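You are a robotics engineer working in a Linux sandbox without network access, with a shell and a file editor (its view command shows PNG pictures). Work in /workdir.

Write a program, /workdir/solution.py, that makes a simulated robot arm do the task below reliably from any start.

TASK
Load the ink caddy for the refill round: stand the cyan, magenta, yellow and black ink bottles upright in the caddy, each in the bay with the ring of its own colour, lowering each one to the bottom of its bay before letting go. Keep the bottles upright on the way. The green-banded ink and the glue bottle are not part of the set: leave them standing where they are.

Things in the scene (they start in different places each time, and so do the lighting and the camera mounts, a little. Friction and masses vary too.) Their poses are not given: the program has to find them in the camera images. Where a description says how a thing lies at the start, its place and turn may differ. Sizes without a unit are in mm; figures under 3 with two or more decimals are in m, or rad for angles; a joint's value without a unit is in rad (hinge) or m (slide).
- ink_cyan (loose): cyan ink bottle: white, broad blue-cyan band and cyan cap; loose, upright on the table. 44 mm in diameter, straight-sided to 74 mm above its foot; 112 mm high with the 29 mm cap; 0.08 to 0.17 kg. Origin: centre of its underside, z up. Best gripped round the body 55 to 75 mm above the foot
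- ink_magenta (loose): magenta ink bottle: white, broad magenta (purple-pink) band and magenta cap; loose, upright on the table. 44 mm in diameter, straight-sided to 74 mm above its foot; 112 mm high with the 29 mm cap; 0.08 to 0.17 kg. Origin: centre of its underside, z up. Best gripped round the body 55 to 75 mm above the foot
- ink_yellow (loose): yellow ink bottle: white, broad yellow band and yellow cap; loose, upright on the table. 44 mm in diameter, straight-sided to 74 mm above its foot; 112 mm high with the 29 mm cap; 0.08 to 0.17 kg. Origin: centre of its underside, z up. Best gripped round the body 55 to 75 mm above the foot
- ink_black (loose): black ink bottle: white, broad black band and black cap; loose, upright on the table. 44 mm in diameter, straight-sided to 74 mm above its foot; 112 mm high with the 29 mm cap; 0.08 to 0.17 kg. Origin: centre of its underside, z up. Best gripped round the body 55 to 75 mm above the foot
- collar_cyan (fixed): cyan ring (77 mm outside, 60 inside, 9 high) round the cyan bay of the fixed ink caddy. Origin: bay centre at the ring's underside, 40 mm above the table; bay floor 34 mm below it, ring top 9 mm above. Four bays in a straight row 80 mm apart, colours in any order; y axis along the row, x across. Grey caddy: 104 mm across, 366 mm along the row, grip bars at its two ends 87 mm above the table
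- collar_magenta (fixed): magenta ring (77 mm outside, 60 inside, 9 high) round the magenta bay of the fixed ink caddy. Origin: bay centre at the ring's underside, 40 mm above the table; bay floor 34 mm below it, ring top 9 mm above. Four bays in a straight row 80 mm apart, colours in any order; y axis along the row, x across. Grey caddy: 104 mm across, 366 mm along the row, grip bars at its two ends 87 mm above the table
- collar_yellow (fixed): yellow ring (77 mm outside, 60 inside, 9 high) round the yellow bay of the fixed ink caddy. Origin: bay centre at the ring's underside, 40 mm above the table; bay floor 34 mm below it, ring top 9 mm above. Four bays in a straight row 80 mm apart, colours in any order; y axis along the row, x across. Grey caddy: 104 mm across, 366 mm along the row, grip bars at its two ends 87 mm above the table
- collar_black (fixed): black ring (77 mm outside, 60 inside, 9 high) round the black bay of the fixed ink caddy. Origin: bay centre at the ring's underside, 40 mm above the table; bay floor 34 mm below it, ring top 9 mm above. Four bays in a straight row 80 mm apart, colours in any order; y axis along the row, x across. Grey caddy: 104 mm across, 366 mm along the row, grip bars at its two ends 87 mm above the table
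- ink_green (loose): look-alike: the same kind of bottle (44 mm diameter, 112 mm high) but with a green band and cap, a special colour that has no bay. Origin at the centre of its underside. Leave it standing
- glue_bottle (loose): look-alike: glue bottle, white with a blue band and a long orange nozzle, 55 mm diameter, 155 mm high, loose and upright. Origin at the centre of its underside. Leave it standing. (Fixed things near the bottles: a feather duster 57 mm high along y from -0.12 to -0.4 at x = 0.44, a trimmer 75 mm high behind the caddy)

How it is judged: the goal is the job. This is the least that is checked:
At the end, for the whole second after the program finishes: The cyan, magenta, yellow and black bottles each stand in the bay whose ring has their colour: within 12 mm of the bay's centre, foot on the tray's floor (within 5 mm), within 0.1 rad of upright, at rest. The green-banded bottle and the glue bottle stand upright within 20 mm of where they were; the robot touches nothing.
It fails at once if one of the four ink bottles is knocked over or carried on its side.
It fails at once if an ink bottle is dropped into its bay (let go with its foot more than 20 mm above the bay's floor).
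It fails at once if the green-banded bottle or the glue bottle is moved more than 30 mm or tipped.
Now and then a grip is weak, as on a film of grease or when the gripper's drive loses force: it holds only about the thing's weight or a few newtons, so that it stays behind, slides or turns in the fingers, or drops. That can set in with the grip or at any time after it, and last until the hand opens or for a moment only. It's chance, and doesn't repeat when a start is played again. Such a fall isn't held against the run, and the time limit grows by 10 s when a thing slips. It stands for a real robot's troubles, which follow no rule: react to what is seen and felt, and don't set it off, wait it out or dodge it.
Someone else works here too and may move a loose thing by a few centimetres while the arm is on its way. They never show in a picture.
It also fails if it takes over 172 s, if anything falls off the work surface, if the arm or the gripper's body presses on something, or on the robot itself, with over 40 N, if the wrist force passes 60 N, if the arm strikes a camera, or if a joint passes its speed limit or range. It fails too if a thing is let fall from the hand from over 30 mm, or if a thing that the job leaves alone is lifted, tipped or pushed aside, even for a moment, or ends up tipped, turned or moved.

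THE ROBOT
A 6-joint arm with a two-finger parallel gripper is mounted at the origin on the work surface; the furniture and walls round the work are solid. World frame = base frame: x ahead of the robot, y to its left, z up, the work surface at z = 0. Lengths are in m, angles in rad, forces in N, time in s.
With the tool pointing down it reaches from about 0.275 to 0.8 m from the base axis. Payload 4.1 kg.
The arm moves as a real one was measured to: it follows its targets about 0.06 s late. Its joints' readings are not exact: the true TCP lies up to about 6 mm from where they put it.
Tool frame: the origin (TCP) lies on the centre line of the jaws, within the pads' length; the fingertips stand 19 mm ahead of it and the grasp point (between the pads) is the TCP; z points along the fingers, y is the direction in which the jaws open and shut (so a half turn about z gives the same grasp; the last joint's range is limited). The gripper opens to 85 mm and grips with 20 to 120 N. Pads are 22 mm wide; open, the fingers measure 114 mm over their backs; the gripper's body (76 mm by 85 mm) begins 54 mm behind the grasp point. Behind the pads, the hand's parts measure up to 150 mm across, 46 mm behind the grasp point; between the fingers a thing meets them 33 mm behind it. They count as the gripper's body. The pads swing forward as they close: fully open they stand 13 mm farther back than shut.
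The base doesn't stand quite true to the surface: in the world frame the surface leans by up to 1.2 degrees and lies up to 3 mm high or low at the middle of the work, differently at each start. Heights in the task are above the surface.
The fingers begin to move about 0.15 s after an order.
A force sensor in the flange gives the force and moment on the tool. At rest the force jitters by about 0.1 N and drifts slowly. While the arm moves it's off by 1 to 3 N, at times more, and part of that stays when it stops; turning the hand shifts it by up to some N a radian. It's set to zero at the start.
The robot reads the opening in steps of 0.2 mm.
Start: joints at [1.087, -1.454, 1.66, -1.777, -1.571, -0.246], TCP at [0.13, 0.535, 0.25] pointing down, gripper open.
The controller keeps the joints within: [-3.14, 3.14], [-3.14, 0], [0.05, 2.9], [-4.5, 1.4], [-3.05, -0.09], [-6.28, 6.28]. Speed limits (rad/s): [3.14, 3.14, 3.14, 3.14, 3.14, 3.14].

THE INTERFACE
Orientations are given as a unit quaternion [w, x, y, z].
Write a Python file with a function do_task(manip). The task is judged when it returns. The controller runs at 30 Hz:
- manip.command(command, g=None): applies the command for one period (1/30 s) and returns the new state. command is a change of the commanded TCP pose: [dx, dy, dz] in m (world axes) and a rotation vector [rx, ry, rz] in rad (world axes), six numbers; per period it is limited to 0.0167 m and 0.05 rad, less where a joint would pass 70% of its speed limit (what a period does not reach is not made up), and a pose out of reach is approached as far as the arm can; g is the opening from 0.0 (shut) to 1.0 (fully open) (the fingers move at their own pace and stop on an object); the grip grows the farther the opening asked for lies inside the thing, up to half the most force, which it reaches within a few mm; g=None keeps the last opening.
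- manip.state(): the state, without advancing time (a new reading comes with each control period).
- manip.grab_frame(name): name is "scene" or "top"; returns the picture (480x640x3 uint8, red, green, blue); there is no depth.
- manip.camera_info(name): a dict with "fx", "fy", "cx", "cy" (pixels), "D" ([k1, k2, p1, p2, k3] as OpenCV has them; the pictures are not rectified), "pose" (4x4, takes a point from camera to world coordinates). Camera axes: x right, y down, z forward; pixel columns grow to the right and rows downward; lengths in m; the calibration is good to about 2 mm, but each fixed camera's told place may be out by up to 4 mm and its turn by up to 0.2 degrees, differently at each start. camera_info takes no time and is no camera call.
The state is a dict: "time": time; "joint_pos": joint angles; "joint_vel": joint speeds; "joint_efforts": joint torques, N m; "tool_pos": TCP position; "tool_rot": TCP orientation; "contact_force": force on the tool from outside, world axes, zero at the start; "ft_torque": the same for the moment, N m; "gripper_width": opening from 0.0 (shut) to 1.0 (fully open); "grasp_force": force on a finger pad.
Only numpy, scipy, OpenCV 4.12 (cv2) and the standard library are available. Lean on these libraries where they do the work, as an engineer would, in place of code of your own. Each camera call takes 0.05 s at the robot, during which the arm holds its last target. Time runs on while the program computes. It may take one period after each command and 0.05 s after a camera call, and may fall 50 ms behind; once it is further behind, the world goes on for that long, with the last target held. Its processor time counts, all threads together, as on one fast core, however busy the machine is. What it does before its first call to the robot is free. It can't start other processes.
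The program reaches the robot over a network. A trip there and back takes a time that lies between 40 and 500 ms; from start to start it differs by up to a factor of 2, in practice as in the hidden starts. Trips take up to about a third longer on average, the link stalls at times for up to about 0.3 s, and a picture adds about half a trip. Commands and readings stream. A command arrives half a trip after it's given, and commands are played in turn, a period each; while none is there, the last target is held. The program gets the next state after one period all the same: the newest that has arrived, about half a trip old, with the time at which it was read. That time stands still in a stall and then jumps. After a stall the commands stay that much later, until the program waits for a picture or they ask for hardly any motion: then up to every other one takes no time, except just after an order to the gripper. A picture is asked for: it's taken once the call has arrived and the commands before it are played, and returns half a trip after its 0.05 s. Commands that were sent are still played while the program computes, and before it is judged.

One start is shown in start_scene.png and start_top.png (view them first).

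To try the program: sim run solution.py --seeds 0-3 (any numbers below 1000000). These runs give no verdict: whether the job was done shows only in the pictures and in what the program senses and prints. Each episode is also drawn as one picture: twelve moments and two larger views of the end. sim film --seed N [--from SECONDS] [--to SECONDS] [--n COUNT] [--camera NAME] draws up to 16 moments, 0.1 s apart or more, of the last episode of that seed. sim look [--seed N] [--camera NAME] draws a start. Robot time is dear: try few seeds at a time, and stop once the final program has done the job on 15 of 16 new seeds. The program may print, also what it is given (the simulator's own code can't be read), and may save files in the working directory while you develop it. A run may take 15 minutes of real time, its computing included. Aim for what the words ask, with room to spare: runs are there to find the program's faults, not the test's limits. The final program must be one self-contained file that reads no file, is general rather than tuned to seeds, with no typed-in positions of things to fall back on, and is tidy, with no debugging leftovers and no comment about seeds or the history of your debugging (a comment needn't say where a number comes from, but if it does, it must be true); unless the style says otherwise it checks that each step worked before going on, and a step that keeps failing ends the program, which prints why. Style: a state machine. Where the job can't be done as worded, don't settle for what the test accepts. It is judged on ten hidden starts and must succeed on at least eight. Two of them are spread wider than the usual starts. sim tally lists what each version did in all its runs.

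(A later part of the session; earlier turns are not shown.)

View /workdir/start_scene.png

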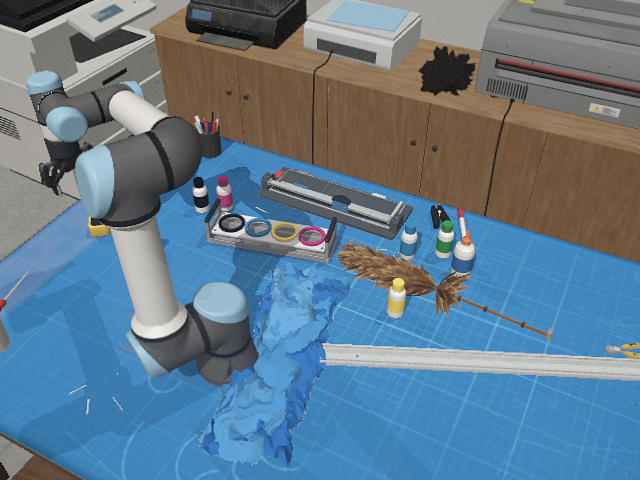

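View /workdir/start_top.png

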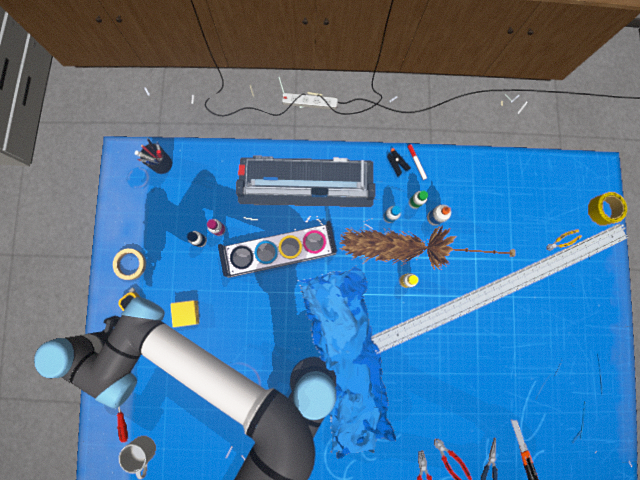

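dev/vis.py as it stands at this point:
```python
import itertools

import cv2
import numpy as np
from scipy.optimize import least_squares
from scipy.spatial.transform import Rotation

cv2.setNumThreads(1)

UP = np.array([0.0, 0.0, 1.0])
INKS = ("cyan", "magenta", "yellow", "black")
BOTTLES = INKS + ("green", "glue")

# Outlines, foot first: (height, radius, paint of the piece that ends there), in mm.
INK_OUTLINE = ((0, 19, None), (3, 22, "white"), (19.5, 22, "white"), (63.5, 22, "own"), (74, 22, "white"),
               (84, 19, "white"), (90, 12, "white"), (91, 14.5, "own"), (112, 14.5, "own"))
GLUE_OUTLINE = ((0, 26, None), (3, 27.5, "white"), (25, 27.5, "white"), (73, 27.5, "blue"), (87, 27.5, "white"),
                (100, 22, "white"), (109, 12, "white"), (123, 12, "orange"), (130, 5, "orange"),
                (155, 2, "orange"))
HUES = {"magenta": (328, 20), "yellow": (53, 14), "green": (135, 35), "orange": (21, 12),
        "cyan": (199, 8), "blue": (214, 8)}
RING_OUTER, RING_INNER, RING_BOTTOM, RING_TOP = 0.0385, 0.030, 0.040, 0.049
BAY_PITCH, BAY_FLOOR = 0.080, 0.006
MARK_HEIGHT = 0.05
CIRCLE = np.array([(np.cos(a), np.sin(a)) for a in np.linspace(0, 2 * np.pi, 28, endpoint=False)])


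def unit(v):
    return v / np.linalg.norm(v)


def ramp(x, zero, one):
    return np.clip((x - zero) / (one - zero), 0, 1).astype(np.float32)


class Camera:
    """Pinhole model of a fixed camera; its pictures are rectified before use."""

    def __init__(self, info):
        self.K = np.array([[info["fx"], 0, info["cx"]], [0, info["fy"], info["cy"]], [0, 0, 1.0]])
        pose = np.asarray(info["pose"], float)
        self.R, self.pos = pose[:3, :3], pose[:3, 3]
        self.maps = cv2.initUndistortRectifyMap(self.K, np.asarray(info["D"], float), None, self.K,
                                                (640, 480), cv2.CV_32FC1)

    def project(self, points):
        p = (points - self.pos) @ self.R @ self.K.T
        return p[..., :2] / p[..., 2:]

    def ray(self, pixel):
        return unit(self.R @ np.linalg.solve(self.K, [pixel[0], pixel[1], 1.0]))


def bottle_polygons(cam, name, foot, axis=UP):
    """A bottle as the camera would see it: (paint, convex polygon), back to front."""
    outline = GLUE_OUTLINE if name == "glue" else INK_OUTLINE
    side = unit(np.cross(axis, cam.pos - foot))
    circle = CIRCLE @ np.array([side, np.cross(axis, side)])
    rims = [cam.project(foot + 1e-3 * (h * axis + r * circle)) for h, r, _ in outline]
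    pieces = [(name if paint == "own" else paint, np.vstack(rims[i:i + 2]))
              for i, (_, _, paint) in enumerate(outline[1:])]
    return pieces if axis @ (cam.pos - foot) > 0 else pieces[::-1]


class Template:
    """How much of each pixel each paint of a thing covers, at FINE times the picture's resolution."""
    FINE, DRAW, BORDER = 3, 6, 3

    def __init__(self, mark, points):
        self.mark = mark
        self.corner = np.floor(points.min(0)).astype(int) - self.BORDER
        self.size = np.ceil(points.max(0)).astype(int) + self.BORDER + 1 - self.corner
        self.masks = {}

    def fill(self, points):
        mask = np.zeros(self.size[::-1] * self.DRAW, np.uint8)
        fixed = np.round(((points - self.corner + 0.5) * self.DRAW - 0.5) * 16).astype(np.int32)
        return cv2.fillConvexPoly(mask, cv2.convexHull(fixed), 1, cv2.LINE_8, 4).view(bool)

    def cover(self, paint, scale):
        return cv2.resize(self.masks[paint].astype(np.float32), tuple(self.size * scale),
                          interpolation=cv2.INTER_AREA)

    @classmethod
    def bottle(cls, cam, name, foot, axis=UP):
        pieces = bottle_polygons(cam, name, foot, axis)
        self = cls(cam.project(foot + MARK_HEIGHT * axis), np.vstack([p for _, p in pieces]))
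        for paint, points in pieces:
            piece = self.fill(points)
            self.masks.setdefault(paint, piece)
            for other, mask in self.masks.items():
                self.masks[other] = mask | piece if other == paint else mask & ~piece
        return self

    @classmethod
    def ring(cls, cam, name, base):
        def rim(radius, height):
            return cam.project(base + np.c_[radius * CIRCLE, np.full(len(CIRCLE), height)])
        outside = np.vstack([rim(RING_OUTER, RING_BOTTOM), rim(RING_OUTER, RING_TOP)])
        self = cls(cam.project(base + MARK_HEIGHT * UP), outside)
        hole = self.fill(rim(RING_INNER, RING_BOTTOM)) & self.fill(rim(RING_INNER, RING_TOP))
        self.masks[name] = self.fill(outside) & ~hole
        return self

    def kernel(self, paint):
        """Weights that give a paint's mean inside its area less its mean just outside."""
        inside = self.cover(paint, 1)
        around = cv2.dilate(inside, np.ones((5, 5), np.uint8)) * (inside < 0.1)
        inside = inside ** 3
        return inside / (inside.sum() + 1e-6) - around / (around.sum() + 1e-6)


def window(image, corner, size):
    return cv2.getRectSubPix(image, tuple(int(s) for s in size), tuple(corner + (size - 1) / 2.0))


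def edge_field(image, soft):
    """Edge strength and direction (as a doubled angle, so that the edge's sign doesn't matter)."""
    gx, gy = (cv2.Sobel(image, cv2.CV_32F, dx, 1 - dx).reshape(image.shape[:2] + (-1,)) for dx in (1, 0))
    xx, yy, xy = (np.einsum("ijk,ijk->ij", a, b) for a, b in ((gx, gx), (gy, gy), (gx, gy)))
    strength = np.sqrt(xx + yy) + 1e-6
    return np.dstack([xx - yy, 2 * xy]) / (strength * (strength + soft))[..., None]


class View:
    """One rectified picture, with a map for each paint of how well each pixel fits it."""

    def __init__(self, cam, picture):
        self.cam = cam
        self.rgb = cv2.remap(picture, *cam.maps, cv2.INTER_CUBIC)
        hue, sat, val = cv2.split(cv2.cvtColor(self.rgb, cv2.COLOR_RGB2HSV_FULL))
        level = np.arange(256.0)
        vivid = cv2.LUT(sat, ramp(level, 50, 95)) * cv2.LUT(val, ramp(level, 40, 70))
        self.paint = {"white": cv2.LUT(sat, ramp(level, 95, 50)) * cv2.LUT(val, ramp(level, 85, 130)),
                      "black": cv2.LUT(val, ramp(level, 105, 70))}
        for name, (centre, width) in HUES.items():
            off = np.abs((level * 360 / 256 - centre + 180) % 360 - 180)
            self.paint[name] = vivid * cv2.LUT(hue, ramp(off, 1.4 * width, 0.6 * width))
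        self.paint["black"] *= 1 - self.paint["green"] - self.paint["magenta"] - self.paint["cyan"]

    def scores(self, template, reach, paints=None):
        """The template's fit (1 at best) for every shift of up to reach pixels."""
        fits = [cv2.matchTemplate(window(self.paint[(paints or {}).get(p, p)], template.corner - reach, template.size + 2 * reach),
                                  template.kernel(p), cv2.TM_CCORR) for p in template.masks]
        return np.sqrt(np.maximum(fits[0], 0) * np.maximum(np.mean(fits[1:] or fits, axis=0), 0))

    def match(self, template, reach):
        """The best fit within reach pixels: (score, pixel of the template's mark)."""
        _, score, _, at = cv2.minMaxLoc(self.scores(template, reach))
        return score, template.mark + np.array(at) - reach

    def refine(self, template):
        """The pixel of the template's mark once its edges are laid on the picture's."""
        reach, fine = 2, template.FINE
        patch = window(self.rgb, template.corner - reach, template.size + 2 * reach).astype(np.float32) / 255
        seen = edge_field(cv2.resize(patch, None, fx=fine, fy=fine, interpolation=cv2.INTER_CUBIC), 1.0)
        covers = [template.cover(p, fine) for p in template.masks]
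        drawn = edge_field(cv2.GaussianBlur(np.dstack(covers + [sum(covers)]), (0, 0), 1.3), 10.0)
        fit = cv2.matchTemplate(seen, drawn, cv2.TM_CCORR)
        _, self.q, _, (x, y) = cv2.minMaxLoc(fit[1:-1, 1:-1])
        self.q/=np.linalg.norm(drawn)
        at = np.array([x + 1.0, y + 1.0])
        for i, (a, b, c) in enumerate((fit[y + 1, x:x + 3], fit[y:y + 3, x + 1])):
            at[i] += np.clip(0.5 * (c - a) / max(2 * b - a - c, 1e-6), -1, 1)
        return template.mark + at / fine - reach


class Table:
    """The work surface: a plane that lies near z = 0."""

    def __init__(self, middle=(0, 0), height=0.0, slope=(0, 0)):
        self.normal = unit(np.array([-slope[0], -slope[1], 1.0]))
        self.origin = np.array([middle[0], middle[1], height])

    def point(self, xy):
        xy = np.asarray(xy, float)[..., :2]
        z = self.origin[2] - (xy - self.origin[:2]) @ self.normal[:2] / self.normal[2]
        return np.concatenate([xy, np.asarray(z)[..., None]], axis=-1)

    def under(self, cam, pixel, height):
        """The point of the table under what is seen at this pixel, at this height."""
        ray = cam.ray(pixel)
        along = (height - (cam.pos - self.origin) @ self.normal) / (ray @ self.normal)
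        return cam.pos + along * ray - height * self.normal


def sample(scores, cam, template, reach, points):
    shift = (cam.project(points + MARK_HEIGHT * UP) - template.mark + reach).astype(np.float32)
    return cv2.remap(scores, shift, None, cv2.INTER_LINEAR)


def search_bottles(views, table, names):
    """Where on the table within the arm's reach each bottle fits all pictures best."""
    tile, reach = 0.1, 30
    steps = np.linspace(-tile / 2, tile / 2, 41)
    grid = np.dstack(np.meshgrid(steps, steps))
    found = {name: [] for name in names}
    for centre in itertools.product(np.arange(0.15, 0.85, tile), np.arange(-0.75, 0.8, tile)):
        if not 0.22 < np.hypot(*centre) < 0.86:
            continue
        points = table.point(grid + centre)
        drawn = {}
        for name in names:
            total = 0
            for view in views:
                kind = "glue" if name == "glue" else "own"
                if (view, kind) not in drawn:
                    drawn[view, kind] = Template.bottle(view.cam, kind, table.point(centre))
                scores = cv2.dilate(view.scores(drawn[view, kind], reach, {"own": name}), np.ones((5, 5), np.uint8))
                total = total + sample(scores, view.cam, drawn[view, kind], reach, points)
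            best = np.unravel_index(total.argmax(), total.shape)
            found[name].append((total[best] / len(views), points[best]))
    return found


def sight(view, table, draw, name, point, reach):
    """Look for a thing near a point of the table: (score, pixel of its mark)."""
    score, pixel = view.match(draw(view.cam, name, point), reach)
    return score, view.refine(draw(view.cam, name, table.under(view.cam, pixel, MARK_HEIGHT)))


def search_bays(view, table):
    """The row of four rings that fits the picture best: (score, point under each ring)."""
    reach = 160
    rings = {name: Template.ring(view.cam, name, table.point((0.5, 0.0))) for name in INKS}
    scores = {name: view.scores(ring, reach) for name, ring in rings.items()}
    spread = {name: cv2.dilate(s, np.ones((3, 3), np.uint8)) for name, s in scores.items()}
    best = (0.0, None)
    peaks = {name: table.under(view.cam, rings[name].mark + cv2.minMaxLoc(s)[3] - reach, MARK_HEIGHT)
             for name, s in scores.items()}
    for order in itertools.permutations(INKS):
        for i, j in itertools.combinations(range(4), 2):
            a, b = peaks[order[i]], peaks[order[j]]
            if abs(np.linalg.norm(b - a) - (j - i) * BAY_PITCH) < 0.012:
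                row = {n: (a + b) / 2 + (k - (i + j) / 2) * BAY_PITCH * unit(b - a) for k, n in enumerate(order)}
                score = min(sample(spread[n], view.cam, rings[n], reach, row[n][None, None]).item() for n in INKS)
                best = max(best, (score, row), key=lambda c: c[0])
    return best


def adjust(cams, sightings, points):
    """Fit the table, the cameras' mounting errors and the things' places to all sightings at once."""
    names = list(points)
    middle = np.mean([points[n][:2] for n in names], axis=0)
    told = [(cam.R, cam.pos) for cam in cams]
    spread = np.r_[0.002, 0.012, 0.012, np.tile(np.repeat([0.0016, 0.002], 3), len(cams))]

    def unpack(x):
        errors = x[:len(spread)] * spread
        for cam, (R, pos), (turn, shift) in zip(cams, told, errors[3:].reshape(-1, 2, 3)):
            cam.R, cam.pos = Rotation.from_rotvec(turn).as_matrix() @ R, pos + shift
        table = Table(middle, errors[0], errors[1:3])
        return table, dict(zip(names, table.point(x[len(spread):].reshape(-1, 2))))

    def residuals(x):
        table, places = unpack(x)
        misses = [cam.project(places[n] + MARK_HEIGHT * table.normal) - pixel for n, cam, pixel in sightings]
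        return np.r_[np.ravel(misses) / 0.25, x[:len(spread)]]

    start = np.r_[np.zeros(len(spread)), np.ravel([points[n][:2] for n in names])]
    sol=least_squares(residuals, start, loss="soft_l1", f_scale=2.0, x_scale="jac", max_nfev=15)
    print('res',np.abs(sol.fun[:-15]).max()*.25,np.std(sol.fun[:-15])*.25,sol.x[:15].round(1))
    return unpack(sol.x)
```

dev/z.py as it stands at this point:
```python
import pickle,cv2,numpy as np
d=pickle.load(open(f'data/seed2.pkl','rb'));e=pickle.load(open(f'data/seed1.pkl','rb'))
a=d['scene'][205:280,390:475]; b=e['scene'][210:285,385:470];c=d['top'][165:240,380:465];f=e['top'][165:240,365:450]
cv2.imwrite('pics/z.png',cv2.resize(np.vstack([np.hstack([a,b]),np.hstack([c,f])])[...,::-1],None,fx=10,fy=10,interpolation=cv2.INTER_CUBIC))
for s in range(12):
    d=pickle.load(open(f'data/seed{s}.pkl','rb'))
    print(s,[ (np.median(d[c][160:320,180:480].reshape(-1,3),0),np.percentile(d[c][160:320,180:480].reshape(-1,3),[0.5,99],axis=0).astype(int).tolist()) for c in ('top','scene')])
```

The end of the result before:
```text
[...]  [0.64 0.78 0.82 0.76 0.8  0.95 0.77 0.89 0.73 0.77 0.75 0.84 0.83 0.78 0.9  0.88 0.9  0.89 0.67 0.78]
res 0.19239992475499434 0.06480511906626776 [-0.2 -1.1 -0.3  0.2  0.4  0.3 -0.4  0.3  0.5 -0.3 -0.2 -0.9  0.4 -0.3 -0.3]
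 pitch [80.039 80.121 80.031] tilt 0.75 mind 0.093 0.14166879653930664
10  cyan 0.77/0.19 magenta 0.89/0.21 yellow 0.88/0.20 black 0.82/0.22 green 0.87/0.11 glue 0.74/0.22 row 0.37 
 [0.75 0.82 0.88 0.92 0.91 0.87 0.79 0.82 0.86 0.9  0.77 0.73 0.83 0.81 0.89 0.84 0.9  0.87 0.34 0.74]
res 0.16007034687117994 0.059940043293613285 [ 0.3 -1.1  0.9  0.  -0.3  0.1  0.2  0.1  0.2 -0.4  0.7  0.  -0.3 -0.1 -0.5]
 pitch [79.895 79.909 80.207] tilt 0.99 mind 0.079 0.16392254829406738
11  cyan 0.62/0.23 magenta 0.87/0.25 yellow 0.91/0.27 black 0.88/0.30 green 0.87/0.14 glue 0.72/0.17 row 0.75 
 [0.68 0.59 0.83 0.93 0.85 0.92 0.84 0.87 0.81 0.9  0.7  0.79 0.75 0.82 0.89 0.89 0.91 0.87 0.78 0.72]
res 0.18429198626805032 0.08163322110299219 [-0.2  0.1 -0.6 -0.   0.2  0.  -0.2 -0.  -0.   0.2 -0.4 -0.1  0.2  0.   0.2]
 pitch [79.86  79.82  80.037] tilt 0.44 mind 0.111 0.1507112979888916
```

```bash
cd /workdir; sed -i 's/ramp(level, 105, 70)/ramp(level, 120, 80)/' dev/vis.py; cat > dev/rec.py <<'E'

class _Rec:
    def __init__(s,m): s.m=m; s.log=[]; s.frames=[]; s.cmd=np.array(m.state()['tool_pos'],float); s.g=1
    def command(s,c,g=None):
        st=s.m.command(c,g); s.cmd=s.cmd+np.asarray(c[:3]); s.g=s.g if g is None else g
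        s.log.append((s.cmd,s.g,st)); return st
    def state(s): return s.m.state()
    def camera_info(s,n): return s.m.camera_info(n)
    def grab_frame(s,n):
        f=s.m.grab_frame(n); s.frames.append((n,s.m.state(),f)); return f
_do=do_task
def do_task(manip):
    import pickle,hashlib
    r=_Rec(manip)
    h=hashlib.md5(np.asarray(manip.camera_info('top')['pose']).tobytes()).hexdigest()[:6]
    print('rec',h)
    try: _do(r)
    finally: pickle.dump(dict(log=r.log,frames=r.frames,info={c:manip.camera_info(c) for c in('top','scene')}),open('data/r_%s.pkl'%h,'wb'))
E
cat > dev/exp_body.py <<'E'

def do_task(m):
    cams={c:Camera(m.camera_info(c)) for c in('top','scene')}
    look=lambda:[View(cams[c],m.grab_frame(c)) for c in cams]
    views=look();T=Table()
    pts={(Template.bottle,n):max(l,key=lambda a:a[0])[1] for n,l in search_bottles(views,T,BOTTLES).items()}
    sc,row=search_bays(views[0],T)
    for n in INKS: pts[Template.ring,n]=row[n]
    S=[]
    for k,p in pts.items():
        for v in views:
            q,px=sight(v,T,*k,p,7)
            if q>0.4:S.append((k,v.cam,px))
    T,P=adjust(list(cams.values()),S,pts)
    st=m.state(); C={'p':np.array(st['tool_pos']),'r':Rotation.from_quat(st['tool_rot'],scalar_first=True)}
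    def step(p,r,g=None):
        s=m.command(np.r_[p-C['p'],(r*C['r'].inv()).as_rotvec()],g);C['p'],C['r']=p,r;return s
    def wait(n,g=None):
        for _ in range(n): s=step(C['p'],C['r'],g)
        return s
    def move(p,r=None,v=0.25):
        p0,r0=C['p'],C['r']; w=((r or r0)*r0.inv()).as_rotvec()
        n=int(30*max(np.linalg.norm(p-p0)/v,np.linalg.norm(w)/0.8,0.6))
        for i in range(1,n+1):
            u=(1-np.cos(np.pi*i/n))/2; step(p0+u*(p-p0),Rotation.from_rotvec(u*w)*r0)
    def rot(y):
        z=-T.normal;y=unit(y-(y@z)*z)
        if y@C['r'].as_matrix()[:,1]<0:y=-y
        return Rotation.from_matrix(np.c_[np.cross(y,z),y,z])
    N=T.normal
    across=np.cross(N,P[Template.ring,'cyan']-P[Template.ring,'black'])
    for n in ('yellow','cyan'):
        b=P[Template.bottle,n]; bay=P[Template.ring,n]
        move(b+0.22*N,rot(np.array([1.,0,0]))); wait(8); look()
        move(b+0.145*N); wait(8); look()
        move(b+0.084*N,v=0.08); wait(8); look()
        for g in np.arange(0.56,0.44,-0.01):
            s=wait(25 if g>0.555 else 16,g); print('g %.2f w %.1f F %.1f'%(g,s['gripper_width']*85,s['grasp_force']),s['contact_force'].round(1)) if n=='yellow' else 0
        wait(15,0.3)
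        def rep(tag,foot):
            for v in look():
                q,px=v.match(Template.bottle(v.cam,n,foot,N),6)
                h=MARK_HEIGHT+(foot-T.origin)@N
                f=T.under(v.cam,px,h)+(h-MARK_HEIGHT)*N
                f=T.under(v.cam,v.refine(Template.bottle(v.cam,n,f,N)),h)+(h-MARK_HEIGHT)*N
                print(tag,round(q,2),((f-foot)*1e3).round(1),m.state()['contact_force'].round(2),((m.state()['tool_pos']-C['p'])*1e3).round(2))
            return f-foot
        rep('grasped',b)
        move(b+0.099*N); wait(8); rep('lift',b+0.015*N)
        move(b+0.244*N); wait(8); rep('high',b+0.16*N)
        move(bay+0.244*N,rot(across)); wait(8); rep('over',bay+0.16*N)
        move(bay+0.154*N); wait(8); d=rep('low',bay+0.07*N)
        move(bay-d+0.154*N);move(bay-d+0.096*N,v=0.03); s=wait(15); f0=s['contact_force']
        for i in range(120):
            s=step(C['p']-N*0.0001,C['r'])
            if (s['contact_force']-f0)[2]>5:break
        s=wait(20);print('contact',(C['p']-bay)@N,s['contact_force']-f0)
        rep('down',bay+0.006*N)
        wait(25,0.8); move(bay+0.22*N); wait(8); rep('left',bay+0.006*N)
E
cat dev/vis.py dev/exp_body.py dev/rec.py > dev/exp.py; sim run dev/exp.py --seeds 4; ls pics
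```

```text
seed 4: ran (62.73 s, 0.76 s of it while the program computed)
  peaks (forces smoothed over 0.04 s; joint_speed as a share of its limit): {'wrist_N': 26.2, 'joint_speed': 0.36}
  printed:
    rec 82aab5
    res 0.20136689048092649 0.07958732097728813 [-0.1 -1.4 -0.4 -0.2 -0.   1.3 -0.  -0.1  0.8 -0.1  0.5 -1.1  0.   0.1
     -0.7]
    g 0.56 w 47.5 F 0.0 [ 0.5 -0.8  0.4]
    g 0.55 w 46.7 F 0.0 [ 0.8 -0.4  0.1]
    g 0.54 w 45.9 F 0.0 [ 0.8 -0.9  0.4]
    g 0.53 w 45.1 F 0.0 [ 0.7 -0.7  0.6]
    g 0.52 w 44.1 F 0.2 [ 0.6 -0.9  0.6]
    g 0.51 w 43.5 F 8.9 [ 0.1 -0.9  1.2]
    g 0.50 w 43.2 F 29.3 [ 0.2 -0.9  2.1]
    g 0.49 w 42.7 F 51.1 [-0.  -0.9  3. ]
    g 0.48 w 42.5 F 60.5 [-0.2 -0.9  3.2]
    g 0.47 w 42.5 F 60.5 [ 0.1 -1.   3.3]
    g 0.46 w 42.5 F 60.5 [-0.1 -1.   3.6]
    g 0.45 w 42.5 F 60.5 [-0.1 -1.1  3.6]
    g 0.44 w 42.5 F 60.5 [-0.3 -0.8  3.4]
    grasped 0.0 [26.9 13.2 -0.5] [-0.14 -1.06  3.68] [0.08 0.07 0.27]
    grasped 0.7 [-0.5  0.5  0. ] [-0.14 -1.06  3.68] [0.08 0.07 0.27]
    lift 0.0 [26.6 13.1 -0.5] [ 0.52 -0.39 -1.59] [-0.06 -0.05 -0.18]
    lift 0.7 [-1.1  0.2  0. ] [ 0.52 -0.39 -1.59] [-0.06 -0.05 -0.18]
    high 0.0 [12.  11.6 -0.3] [ 1.11 -0.05 -1.54] [-0.04 -0.01 -0.2 ]
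    high 0.0 [24.1 30.6 -0.6] [ 1.11 -0.05 -1.54] [-0.04 -0.01 -0.2 ]
    over 0.15 [-11.6 -22.2   0.3] [ 0.8  -0.11 -1.46] [-0.07 -0.02 -0.15]
    over 0.64 [-0.4  1.5 -0. ] [ 0.8  -0.11 -1.46] [-0.07 -0.02 -0.15]
    low 0.25 [ -7.9 -19.2   0.2] [ 0.4  -0.57 -1.1 ] [-0.06 -0.01 -0.11]
    low 0.58 [-0.9  2.   0. ] [ 0.4  -0.57 -1.1 ] [-0.06 -0.01 -0.11]
    contact 0.08790000000000049 [-4.43782857 -0.70150579 15.20109767]
    down 0.09 [-13.2 -18.8   0.3] [-4.22 -1.16 14.33] [0.31 0.04 0.64]
    down 0.48 [-1.6 -0.9  0. ] [-4.22 -1.16 14.33] [0.31 0.04 0.64]
    left 0.55 [ 2.7 -6.3 -0. ] [ 0.89 -0.44 -0.18] [ 0. -0. -0.]
    left 0.71 [-1.3 -2.   0. ] [ 0.89 -0.44 -0.18] [ 0. -0. -0.]
    grasped 0.07 [  9.  -18.1  -0.1] [0.44 0.62 4.51] [ 0.17 -0.09  0.46]
    grasped 0.4 [-8.  -0.1  0.1] [0.44 0.62 4.51] [ 0.17 -0.09  0.46]
    lift 0.05 [  9.3 -19.3  -0.1] [ 0.43 -0.56 -1.84] [-0.06  0.06 -0.18]
    lift 0.41 [-8.7  0.   0.1] [ 0.43 -0.56 -1.84] [-0.06  0.06 -0.18]
    high 0.07 [-11.9  -4.8   0.2] [ 0.68 -0.6  -1.41] [-0.03  0.03 -0.17]
    high 0.42 [-8.4 -0.3  0.1] [ 0.68 -0.6  -1.41] [-0.03  0.03 -0.17]
    over 0.01 [14.7 22.2 -0.4] [ 0.88 -0.69 -2.01] [-0.06 -0.01 -0.13]
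    over 0.45 [-4.9  0.2  0.1] [ 0.88 -0.69 -2.01] [-0.06 -0.01 -0.13]
    low 0.12 [ 11.8 -12.3  -0.1] [ 0.85 -0.73 -1.33] [-0.07 -0.   -0.12]
    low 0.43 [-4.7  0.3  0.1] [ 0.85 -0.73 -1.33] [-0.07 -0.   -0.12]
    contact 0.08870000000000049 [-8.03777293 -0.06935647 26.27110986]
    down 0.12 [13.4 22.8 -0.3] [-7.4  -0.3  24.87] [0.46 0.04 1.01]
    down 0.39 [ 0.3  0.  -0. ] [-7.4  -0.3  24.87] [0.46 0.04 1.01]
    left 0.07 [-13.4 -24.3   0.4] [ 0.99 -0.63 -0.15] [-0.   -0.02 -0.01]
    left 0.53 [ 1.5  0.5 -0. ] [ 0.99 -0.63 -0.15] [-0.   -0.02 -0.01]
seed 4 drawn, picture: /workdir/pics/film_13_4.png
1 run
film_13_4.png
look_1.png
m_scene.png
m_top.png
z.png
```

```bash
cd /workdir; cat > dev/show.py <<'E'
import sys,pickle; sys.path.insert(0,'dev')
from vis import *
d=pickle.load(open('data/r_%s.pkl'%sys.argv[1],'rb'))
cam=sys.argv[2]; t0,t1=map(float,sys.argv[3:5])
c=Camera(d['info'][cam]);tiles=[]
for n,st,f in d['frames']:
    if n==cam and t0<=st['time']<=t1:
        v=View(c,f);p=c.project(st['tool_pos']-[0,0,0.03])
        im=cv2.resize(window(v.rgb,np.round(p-[42,50]),np.array([84,100])),None,fx=3.6,fy=3.6,interpolation=cv2.INTER_CUBIC)
        cv2.putText(im,'%.1f'%st['time'],(3,15),0,0.6,(255,255,255),2);tiles.append(im)
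tiles=tiles[:24]
while len(tiles)%6:tiles.append(tiles[0]*0)
cv2.imwrite('pics/z.png',np.vstack([np.hstack(tiles[i:i+6]) for i in range(0,len(tiles),6)])[...,::-1])
E
python3 dev/show.py 82aab5 scene 2 100
python3 - <<'E'
import pickle,numpy as np
np.set_printoptions(precision=3,suppress=True,linewidth=200)
d=pickle.load(open('data/r_82aab5.pkl','rb'))
L=d['log']
F=np.array([l[2]['contact_force'] for l in L])
i=np.argmax(F[:,2]>6)
for c,g,s in L[i-14:i+18]: print('%.3f %.2f %.2f'%(s['time'],c[2]*1e3,s['tool_pos'][2]*1e3),s['contact_force'],s['ft_torque'],s['grasp_force'])
print()
for c,g,s in L[0:170:4]: print('%.3f'%s['time'],c,s['tool_pos'],s['contact_force'],s['ft_torque'])
E
```

View /workdir/pics/z.png

View /workdir/pics/film_13_4.png

```text
26.592 89.24 89.85 [ 0.87  -0.395 -1.231] [-0.002 -0.05  -0.003] 60.95041036605835
26.633 89.14 89.72 [ 0.714 -0.342 -1.266] [-0.005 -0.058  0.006] 60.95038890838623
26.667 89.04 89.61 [ 0.672 -0.29  -1.368] [-0.022 -0.028  0.002] 60.950084924697876
26.700 88.94 89.51 [ 0.691 -0.356 -1.43 ] [-0.009 -0.041 -0.015] 60.951000452041626
26.742 88.84 89.38 [ 0.765 -0.297 -1.381] [ 0.001 -0.058 -0.001] 60.95022797584534
26.767 88.74 89.30 [ 0.797 -0.363 -1.348] [-0.031 -0.051  0.002] 60.9502637386322
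26.800 88.64 89.22 [ 0.668 -0.266 -1.07 ] [ 0.004 -0.036  0.011] 60.95031380653381
26.833 88.54 89.12 [ 0.58  -0.185 -1.314] [-0.008 -0.037  0.021] 60.95055341720581
26.867 88.44 89.01 [ 0.543 -0.041 -1.367] [-0.006 -0.045  0.013] 60.95048189163208
26.908 88.34 88.90 [ 0.439 -0.028 -1.192] [-0.004 -0.05   0.008] 60.95039963722229
26.933 88.24 88.83 [ 0.436 -0.107 -1.129] [ 0.009 -0.048  0.014] 60.95074653625488
26.958 88.14 88.77 [-0.382 -0.29   1.73 ] [-0.014  0.252  0.001] 60.92523694038391
26.983 88.04 88.73 [-0.748 -0.327  2.922] [-0.049  0.357  0.004] 60.92497944831848
27.033 87.94 88.68 [-1.587 -0.393  5.21 ] [-0.062  0.549  0.014] 61.098142862319946
27.067 87.94 88.67 [-2.052 -0.515  7.012] [-0.101  0.722 -0.003] 61.2768816947937
27.100 87.94 88.66 [-2.536 -0.576  8.619] [-0.112  0.884  0.021] 61.463229060173035
27.133 87.94 88.61 [-2.982 -0.618 10.261] [-0.134  1.041  0.014] 61.656097769737244
27.167 87.94 88.60 [-3.524 -0.774 11.995] [-0.182  1.223  0.027] 61.85612440109253
27.200 87.94 88.57 [-3.984 -1.12  13.621] [-0.215  1.378  0.013] 62.064270973205566
27.233 87.94 88.54 [-4.431 -1.    15.378] [-0.216  1.513  0.02 ] 62.25558042526245
27.275 87.94 88.59 [-4.131 -1.107 14.91 ] [-0.212  1.472  0.017] 62.262890338897705
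27.308 87.94 88.56 [-4.232 -1.156 14.59 ] [-0.237  1.445  0.008] 62.2641259431839
27.333 87.94 88.59 [-4.082 -1.079 14.447] [-0.219  1.444  0.018] 62.263997197151184
27.375 87.94 88.57 [-4.045 -1.168 14.326] [-0.23   1.434  0.022] 62.264798283576965
27.383 87.94 88.58 [-4.259 -1.007 14.355] [-0.22   1.426  0.02 ] 62.264485359191895
27.433 87.94 88.59 [-3.82  -1.    14.187] [-0.211  1.409  0.018] 62.2649610042572
27.467 87.94 88.57 [-4.189 -1.248 14.399] [-0.225  1.41   0.01 ] 62.26469278335571
27.508 87.94 88.59 [-4.126 -0.969 14.077] [-0.223  1.423  0.006] 62.26446211338043
27.525 87.94 88.57 [-4.215 -1.114 14.349] [-0.21   1.422  0.036] 62.264376282691956
27.567 87.94 88.56 [-4.218 -1.229 14.244] [-0.229  1.411  0.02 ] 62.264989614486694
27.600 87.94 88.59 [-4.121 -1.043 14.448] [-0.218  1.412  0.002] 62.264742851257324
27.633 87.94 88.57 [-4.216 -0.983 14.546] [-0.227  1.419  0.024] 62.2645765542984

1.142 [0.13  0.534 0.25 ] [0.13  0.535 0.25 ] [-0.03   0.119 -0.194] [-0.018  0.006  0.001]
1.283 [0.138 0.532 0.25 ] [0.13  0.535 0.25 ] [ 0.085 -0.047  0.046] [ 0.023  0.006 -0.012]
1.425 [0.155 0.525 0.248] [0.132 0.534 0.25 ] [0.134 0.117 0.04 ] [0.027 0.085 0.011]
1.567 [0.182 0.515 0.247] [0.144 0.529 0.249] [-0.728  0.096  0.056] [ 0.063  0.097 -0.007]
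1.692 [0.216 0.502 0.244] [0.163 0.522 0.248] [-1.829  0.113  0.117] [0.048 0.145 0.005]
1.808 [0.257 0.486 0.241] [0.188 0.512 0.246] [ 0.368  0.776 -0.083] [0.041 0.073 0.001]
1.967 [0.303 0.469 0.238] [0.232 0.496 0.243] [0.124 0.496 0.295] [0.018 0.056 0.005]
2.092 [0.351 0.451 0.234] [0.272 0.481 0.24 ] [-0.415 -0.271  0.763] [0.025 0.035 0.001]
2.233 [0.4   0.433 0.231] [0.322 0.462 0.236] [ 0.148  0.407 -0.219] [0.033 0.011 0.012]
2.358 [0.448 0.415 0.227] [0.368 0.445 0.233] [ 0.774 -1.111 -0.33 ] [ 0.008 -0.035  0.007]
2.492 [0.491 0.399 0.224] [0.416 0.427 0.23 ] [ 0.34  -1.132  0.173] [-0.009 -0.027  0.015]
2.633 [0.529 0.384 0.221] [0.465 0.408 0.226] [ 0.271 -0.559  1.069] [-0.022 -0.077 -0.004]
2.758 [0.56  0.373 0.219] [0.504 0.394 0.223] [ 0.36  -0.36   1.003] [-0.016 -0.114  0.003]
2.892 [0.582 0.364 0.217] [0.54 0.38 0.22] [0.99  0.399 0.844] [-0.037 -0.101 -0.001]
3.025 [0.595 0.36  0.217] [0.568 0.37  0.218] [ 0.822 -0.494 -0.244] [-0.043 -0.123  0.014]
3.142 [0.598 0.359 0.216] [0.586 0.363 0.217] [1.041 0.166 0.631] [-0.031 -0.122  0.005]
3.300 [0.598 0.359 0.216] [0.597 0.359 0.216] [ 1.683 -0.509  0.565] [-0.017 -0.14   0.014]
3.967 [0.598 0.359 0.216] [0.598 0.359 0.216] [ 1.095 -0.213  0.335] [ 0.006 -0.049  0.012]
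3.967 [0.597 0.359 0.203] [0.598 0.359 0.216] [ 1.095 -0.213  0.335] [ 0.006 -0.049  0.012]
4.258 [0.597 0.358 0.179] [0.598 0.359 0.216] [ 0.932 -0.21   0.287] [-0.009 -0.061 -0.   ]
4.392 [0.597 0.358 0.155] [0.598 0.359 0.213] [ 0.612 -0.346  1.137] [-0.006 -0.05   0.018]
4.517 [0.596 0.358 0.142] [0.598 0.359 0.196] [0.541 0.131 0.709] [-0.014 -0.052  0.003]
4.650 [0.596 0.358 0.141] [0.597 0.358 0.17 ] [ 1.788 -0.444 -0.181] [-0.03  -0.026  0.001]
4.792 [0.596 0.358 0.141] [0.596 0.358 0.148] [ 0.964 -1.482  0.28 ] [ 0.002 -0.063 -0.006]
5.492 [0.596 0.358 0.139] [0.596 0.358 0.141] [ 1.012 -0.087  0.17 ] [ 0.001 -0.054  0.006]
5.617 [0.596 0.358 0.127] [0.596 0.358 0.141] [ 0.878 -0.005  0.639] [ 0.017 -0.032  0.021]
5.758 [0.596 0.358 0.111] [0.596 0.358 0.133] [ 1.045 -0.364  0.265] [-0.002 -0.016  0.015]
5.892 [0.596 0.358 0.094] [0.596 0.358 0.119] [ 0.268 -0.876  0.302] [-0.001 -0.034 -0.006]
6.017 [0.595 0.358 0.083] [0.596 0.358 0.103] [ 1.098 -0.338  0.544] [ 0.002 -0.054  0.014]
6.142 [0.595 0.358 0.08 ] [0.595 0.358 0.089] [ 1.037 -0.425 -1.128] [ 0.    -0.071  0.004]
6.292 [0.595 0.358 0.08 ] [0.595 0.358 0.081] [ 0.488 -0.555 -0.127] [-0.009 -0.045 -0.01 ]
6.983 [0.595 0.358 0.08 ] [0.595 0.358 0.08 ] [ 0.677 -0.786  0.614] [-0.03  -0.042 -0.02 ]
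7.125 [0.595 0.358 0.08 ] [0.595 0.358 0.08 ] [ 0.726 -0.84   0.532] [-0.01  -0.046 -0.   ]
7.250 [0.595 0.358 0.08 ] [0.595 0.358 0.08 ] [ 0.665 -0.735  0.575] [-0.01  -0.047  0.001]
7.383 [0.595 0.358 0.08 ] [0.595 0.358 0.08 ] [ 0.622 -0.761  0.385] [-0.003 -0.052  0.003]
7.517 [0.595 0.358 0.08 ] [0.595 0.358 0.08 ] [ 0.418 -0.892  0.34 ] [-0.019 -0.047 -0.009]
7.650 [0.595 0.358 0.08 ] [0.595 0.358 0.08 ] [ 0.796 -0.752  0.468] [-0.022 -0.035  0.024]
7.775 [0.595 0.358 0.08 ] [0.595 0.358 0.08 ] [ 0.469 -0.827  0.365] [-0.033 -0.046 -0.002]
7.900 [0.595 0.358 0.08 ] [0.595 0.358 0.08 ] [ 0.872 -0.621  0.384] [-0.04  -0.056  0.   ]
8.050 [0.595 0.358 0.08 ] [0.595 0.358 0.08 ] [ 0.933 -0.709  0.359] [-0.014 -0.056  0.023]
8.175 [0.595 0.358 0.08 ] [0.595 0.358 0.08 ] [ 0.465 -0.676  0.456] [-0.007 -0.054 -0.014]
8.317 [0.595 0.358 0.08 ] [0.595 0.358 0.08 ] [ 0.82  -0.429  0.14 ] [-0.033 -0.059 -0.013]
8.458 [0.595 0.358 0.08 ] [0.595 0.358 0.08 ] [ 0.683 -0.831  0.556] [-0.013 -0.055 -0.027]
```

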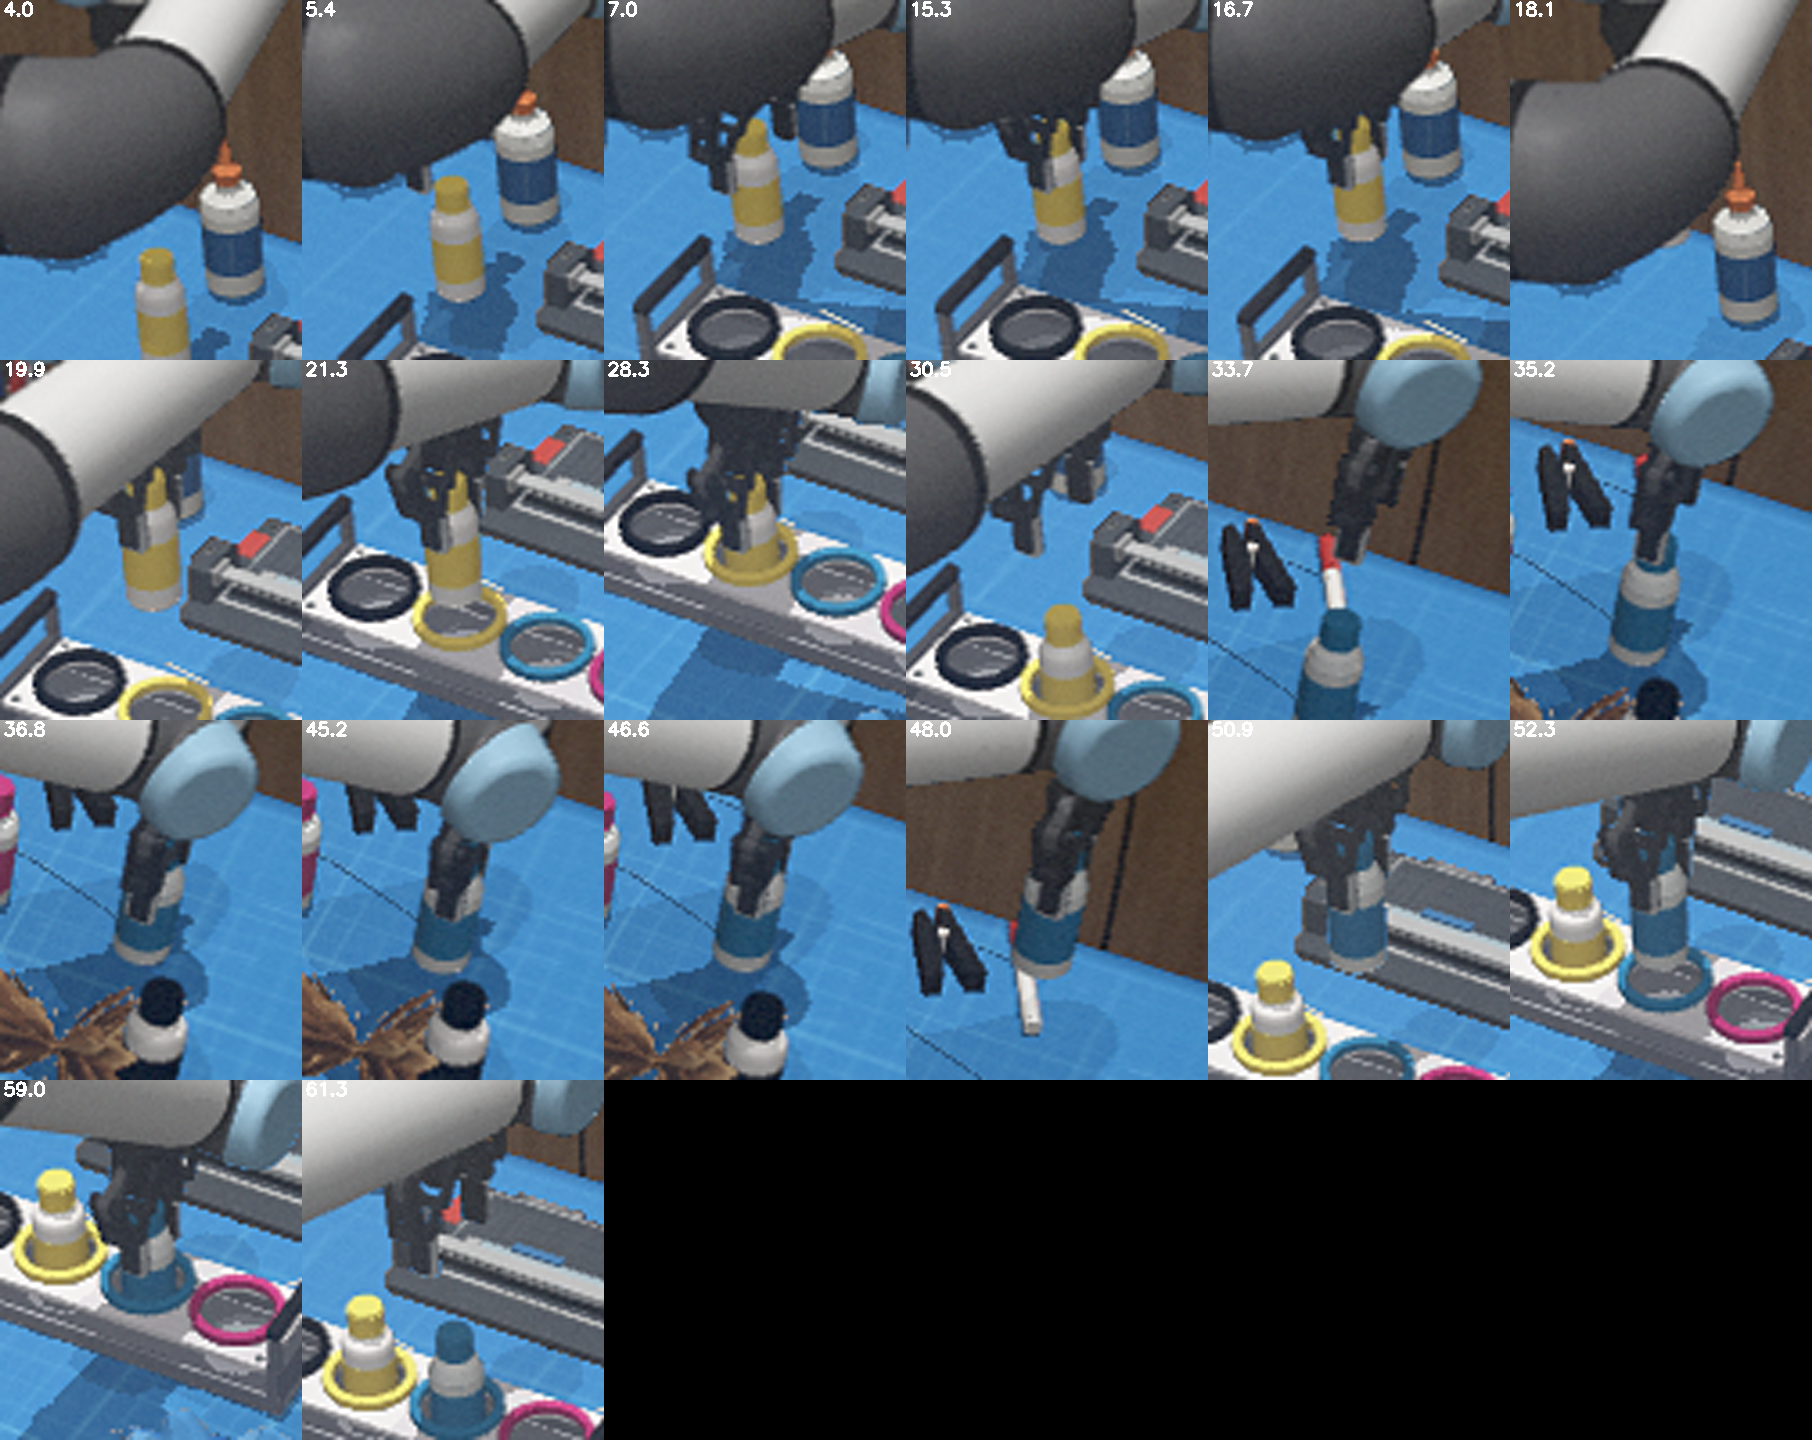

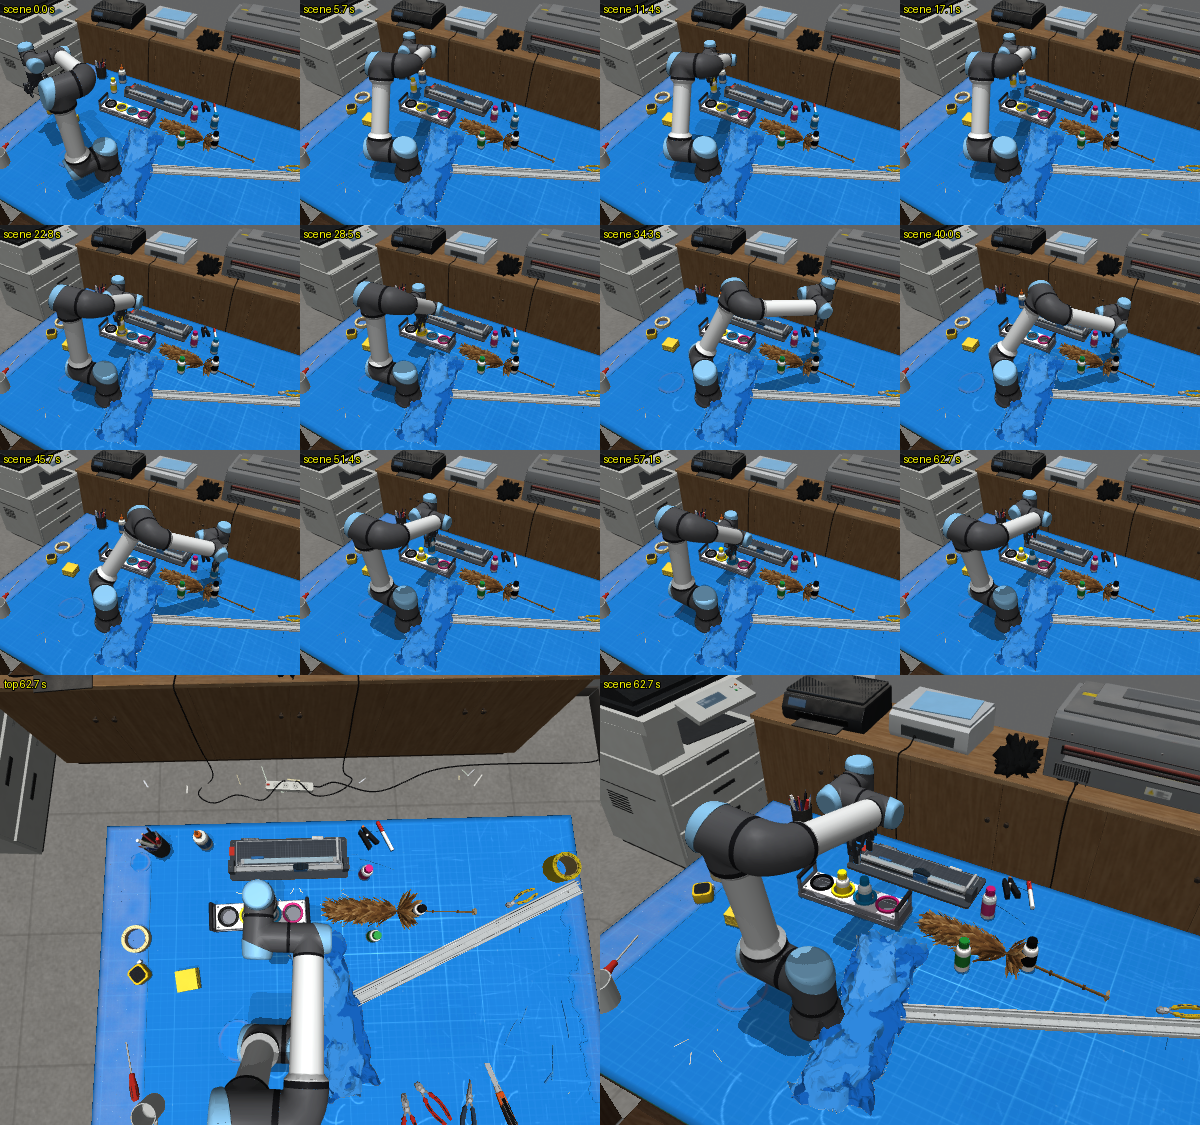

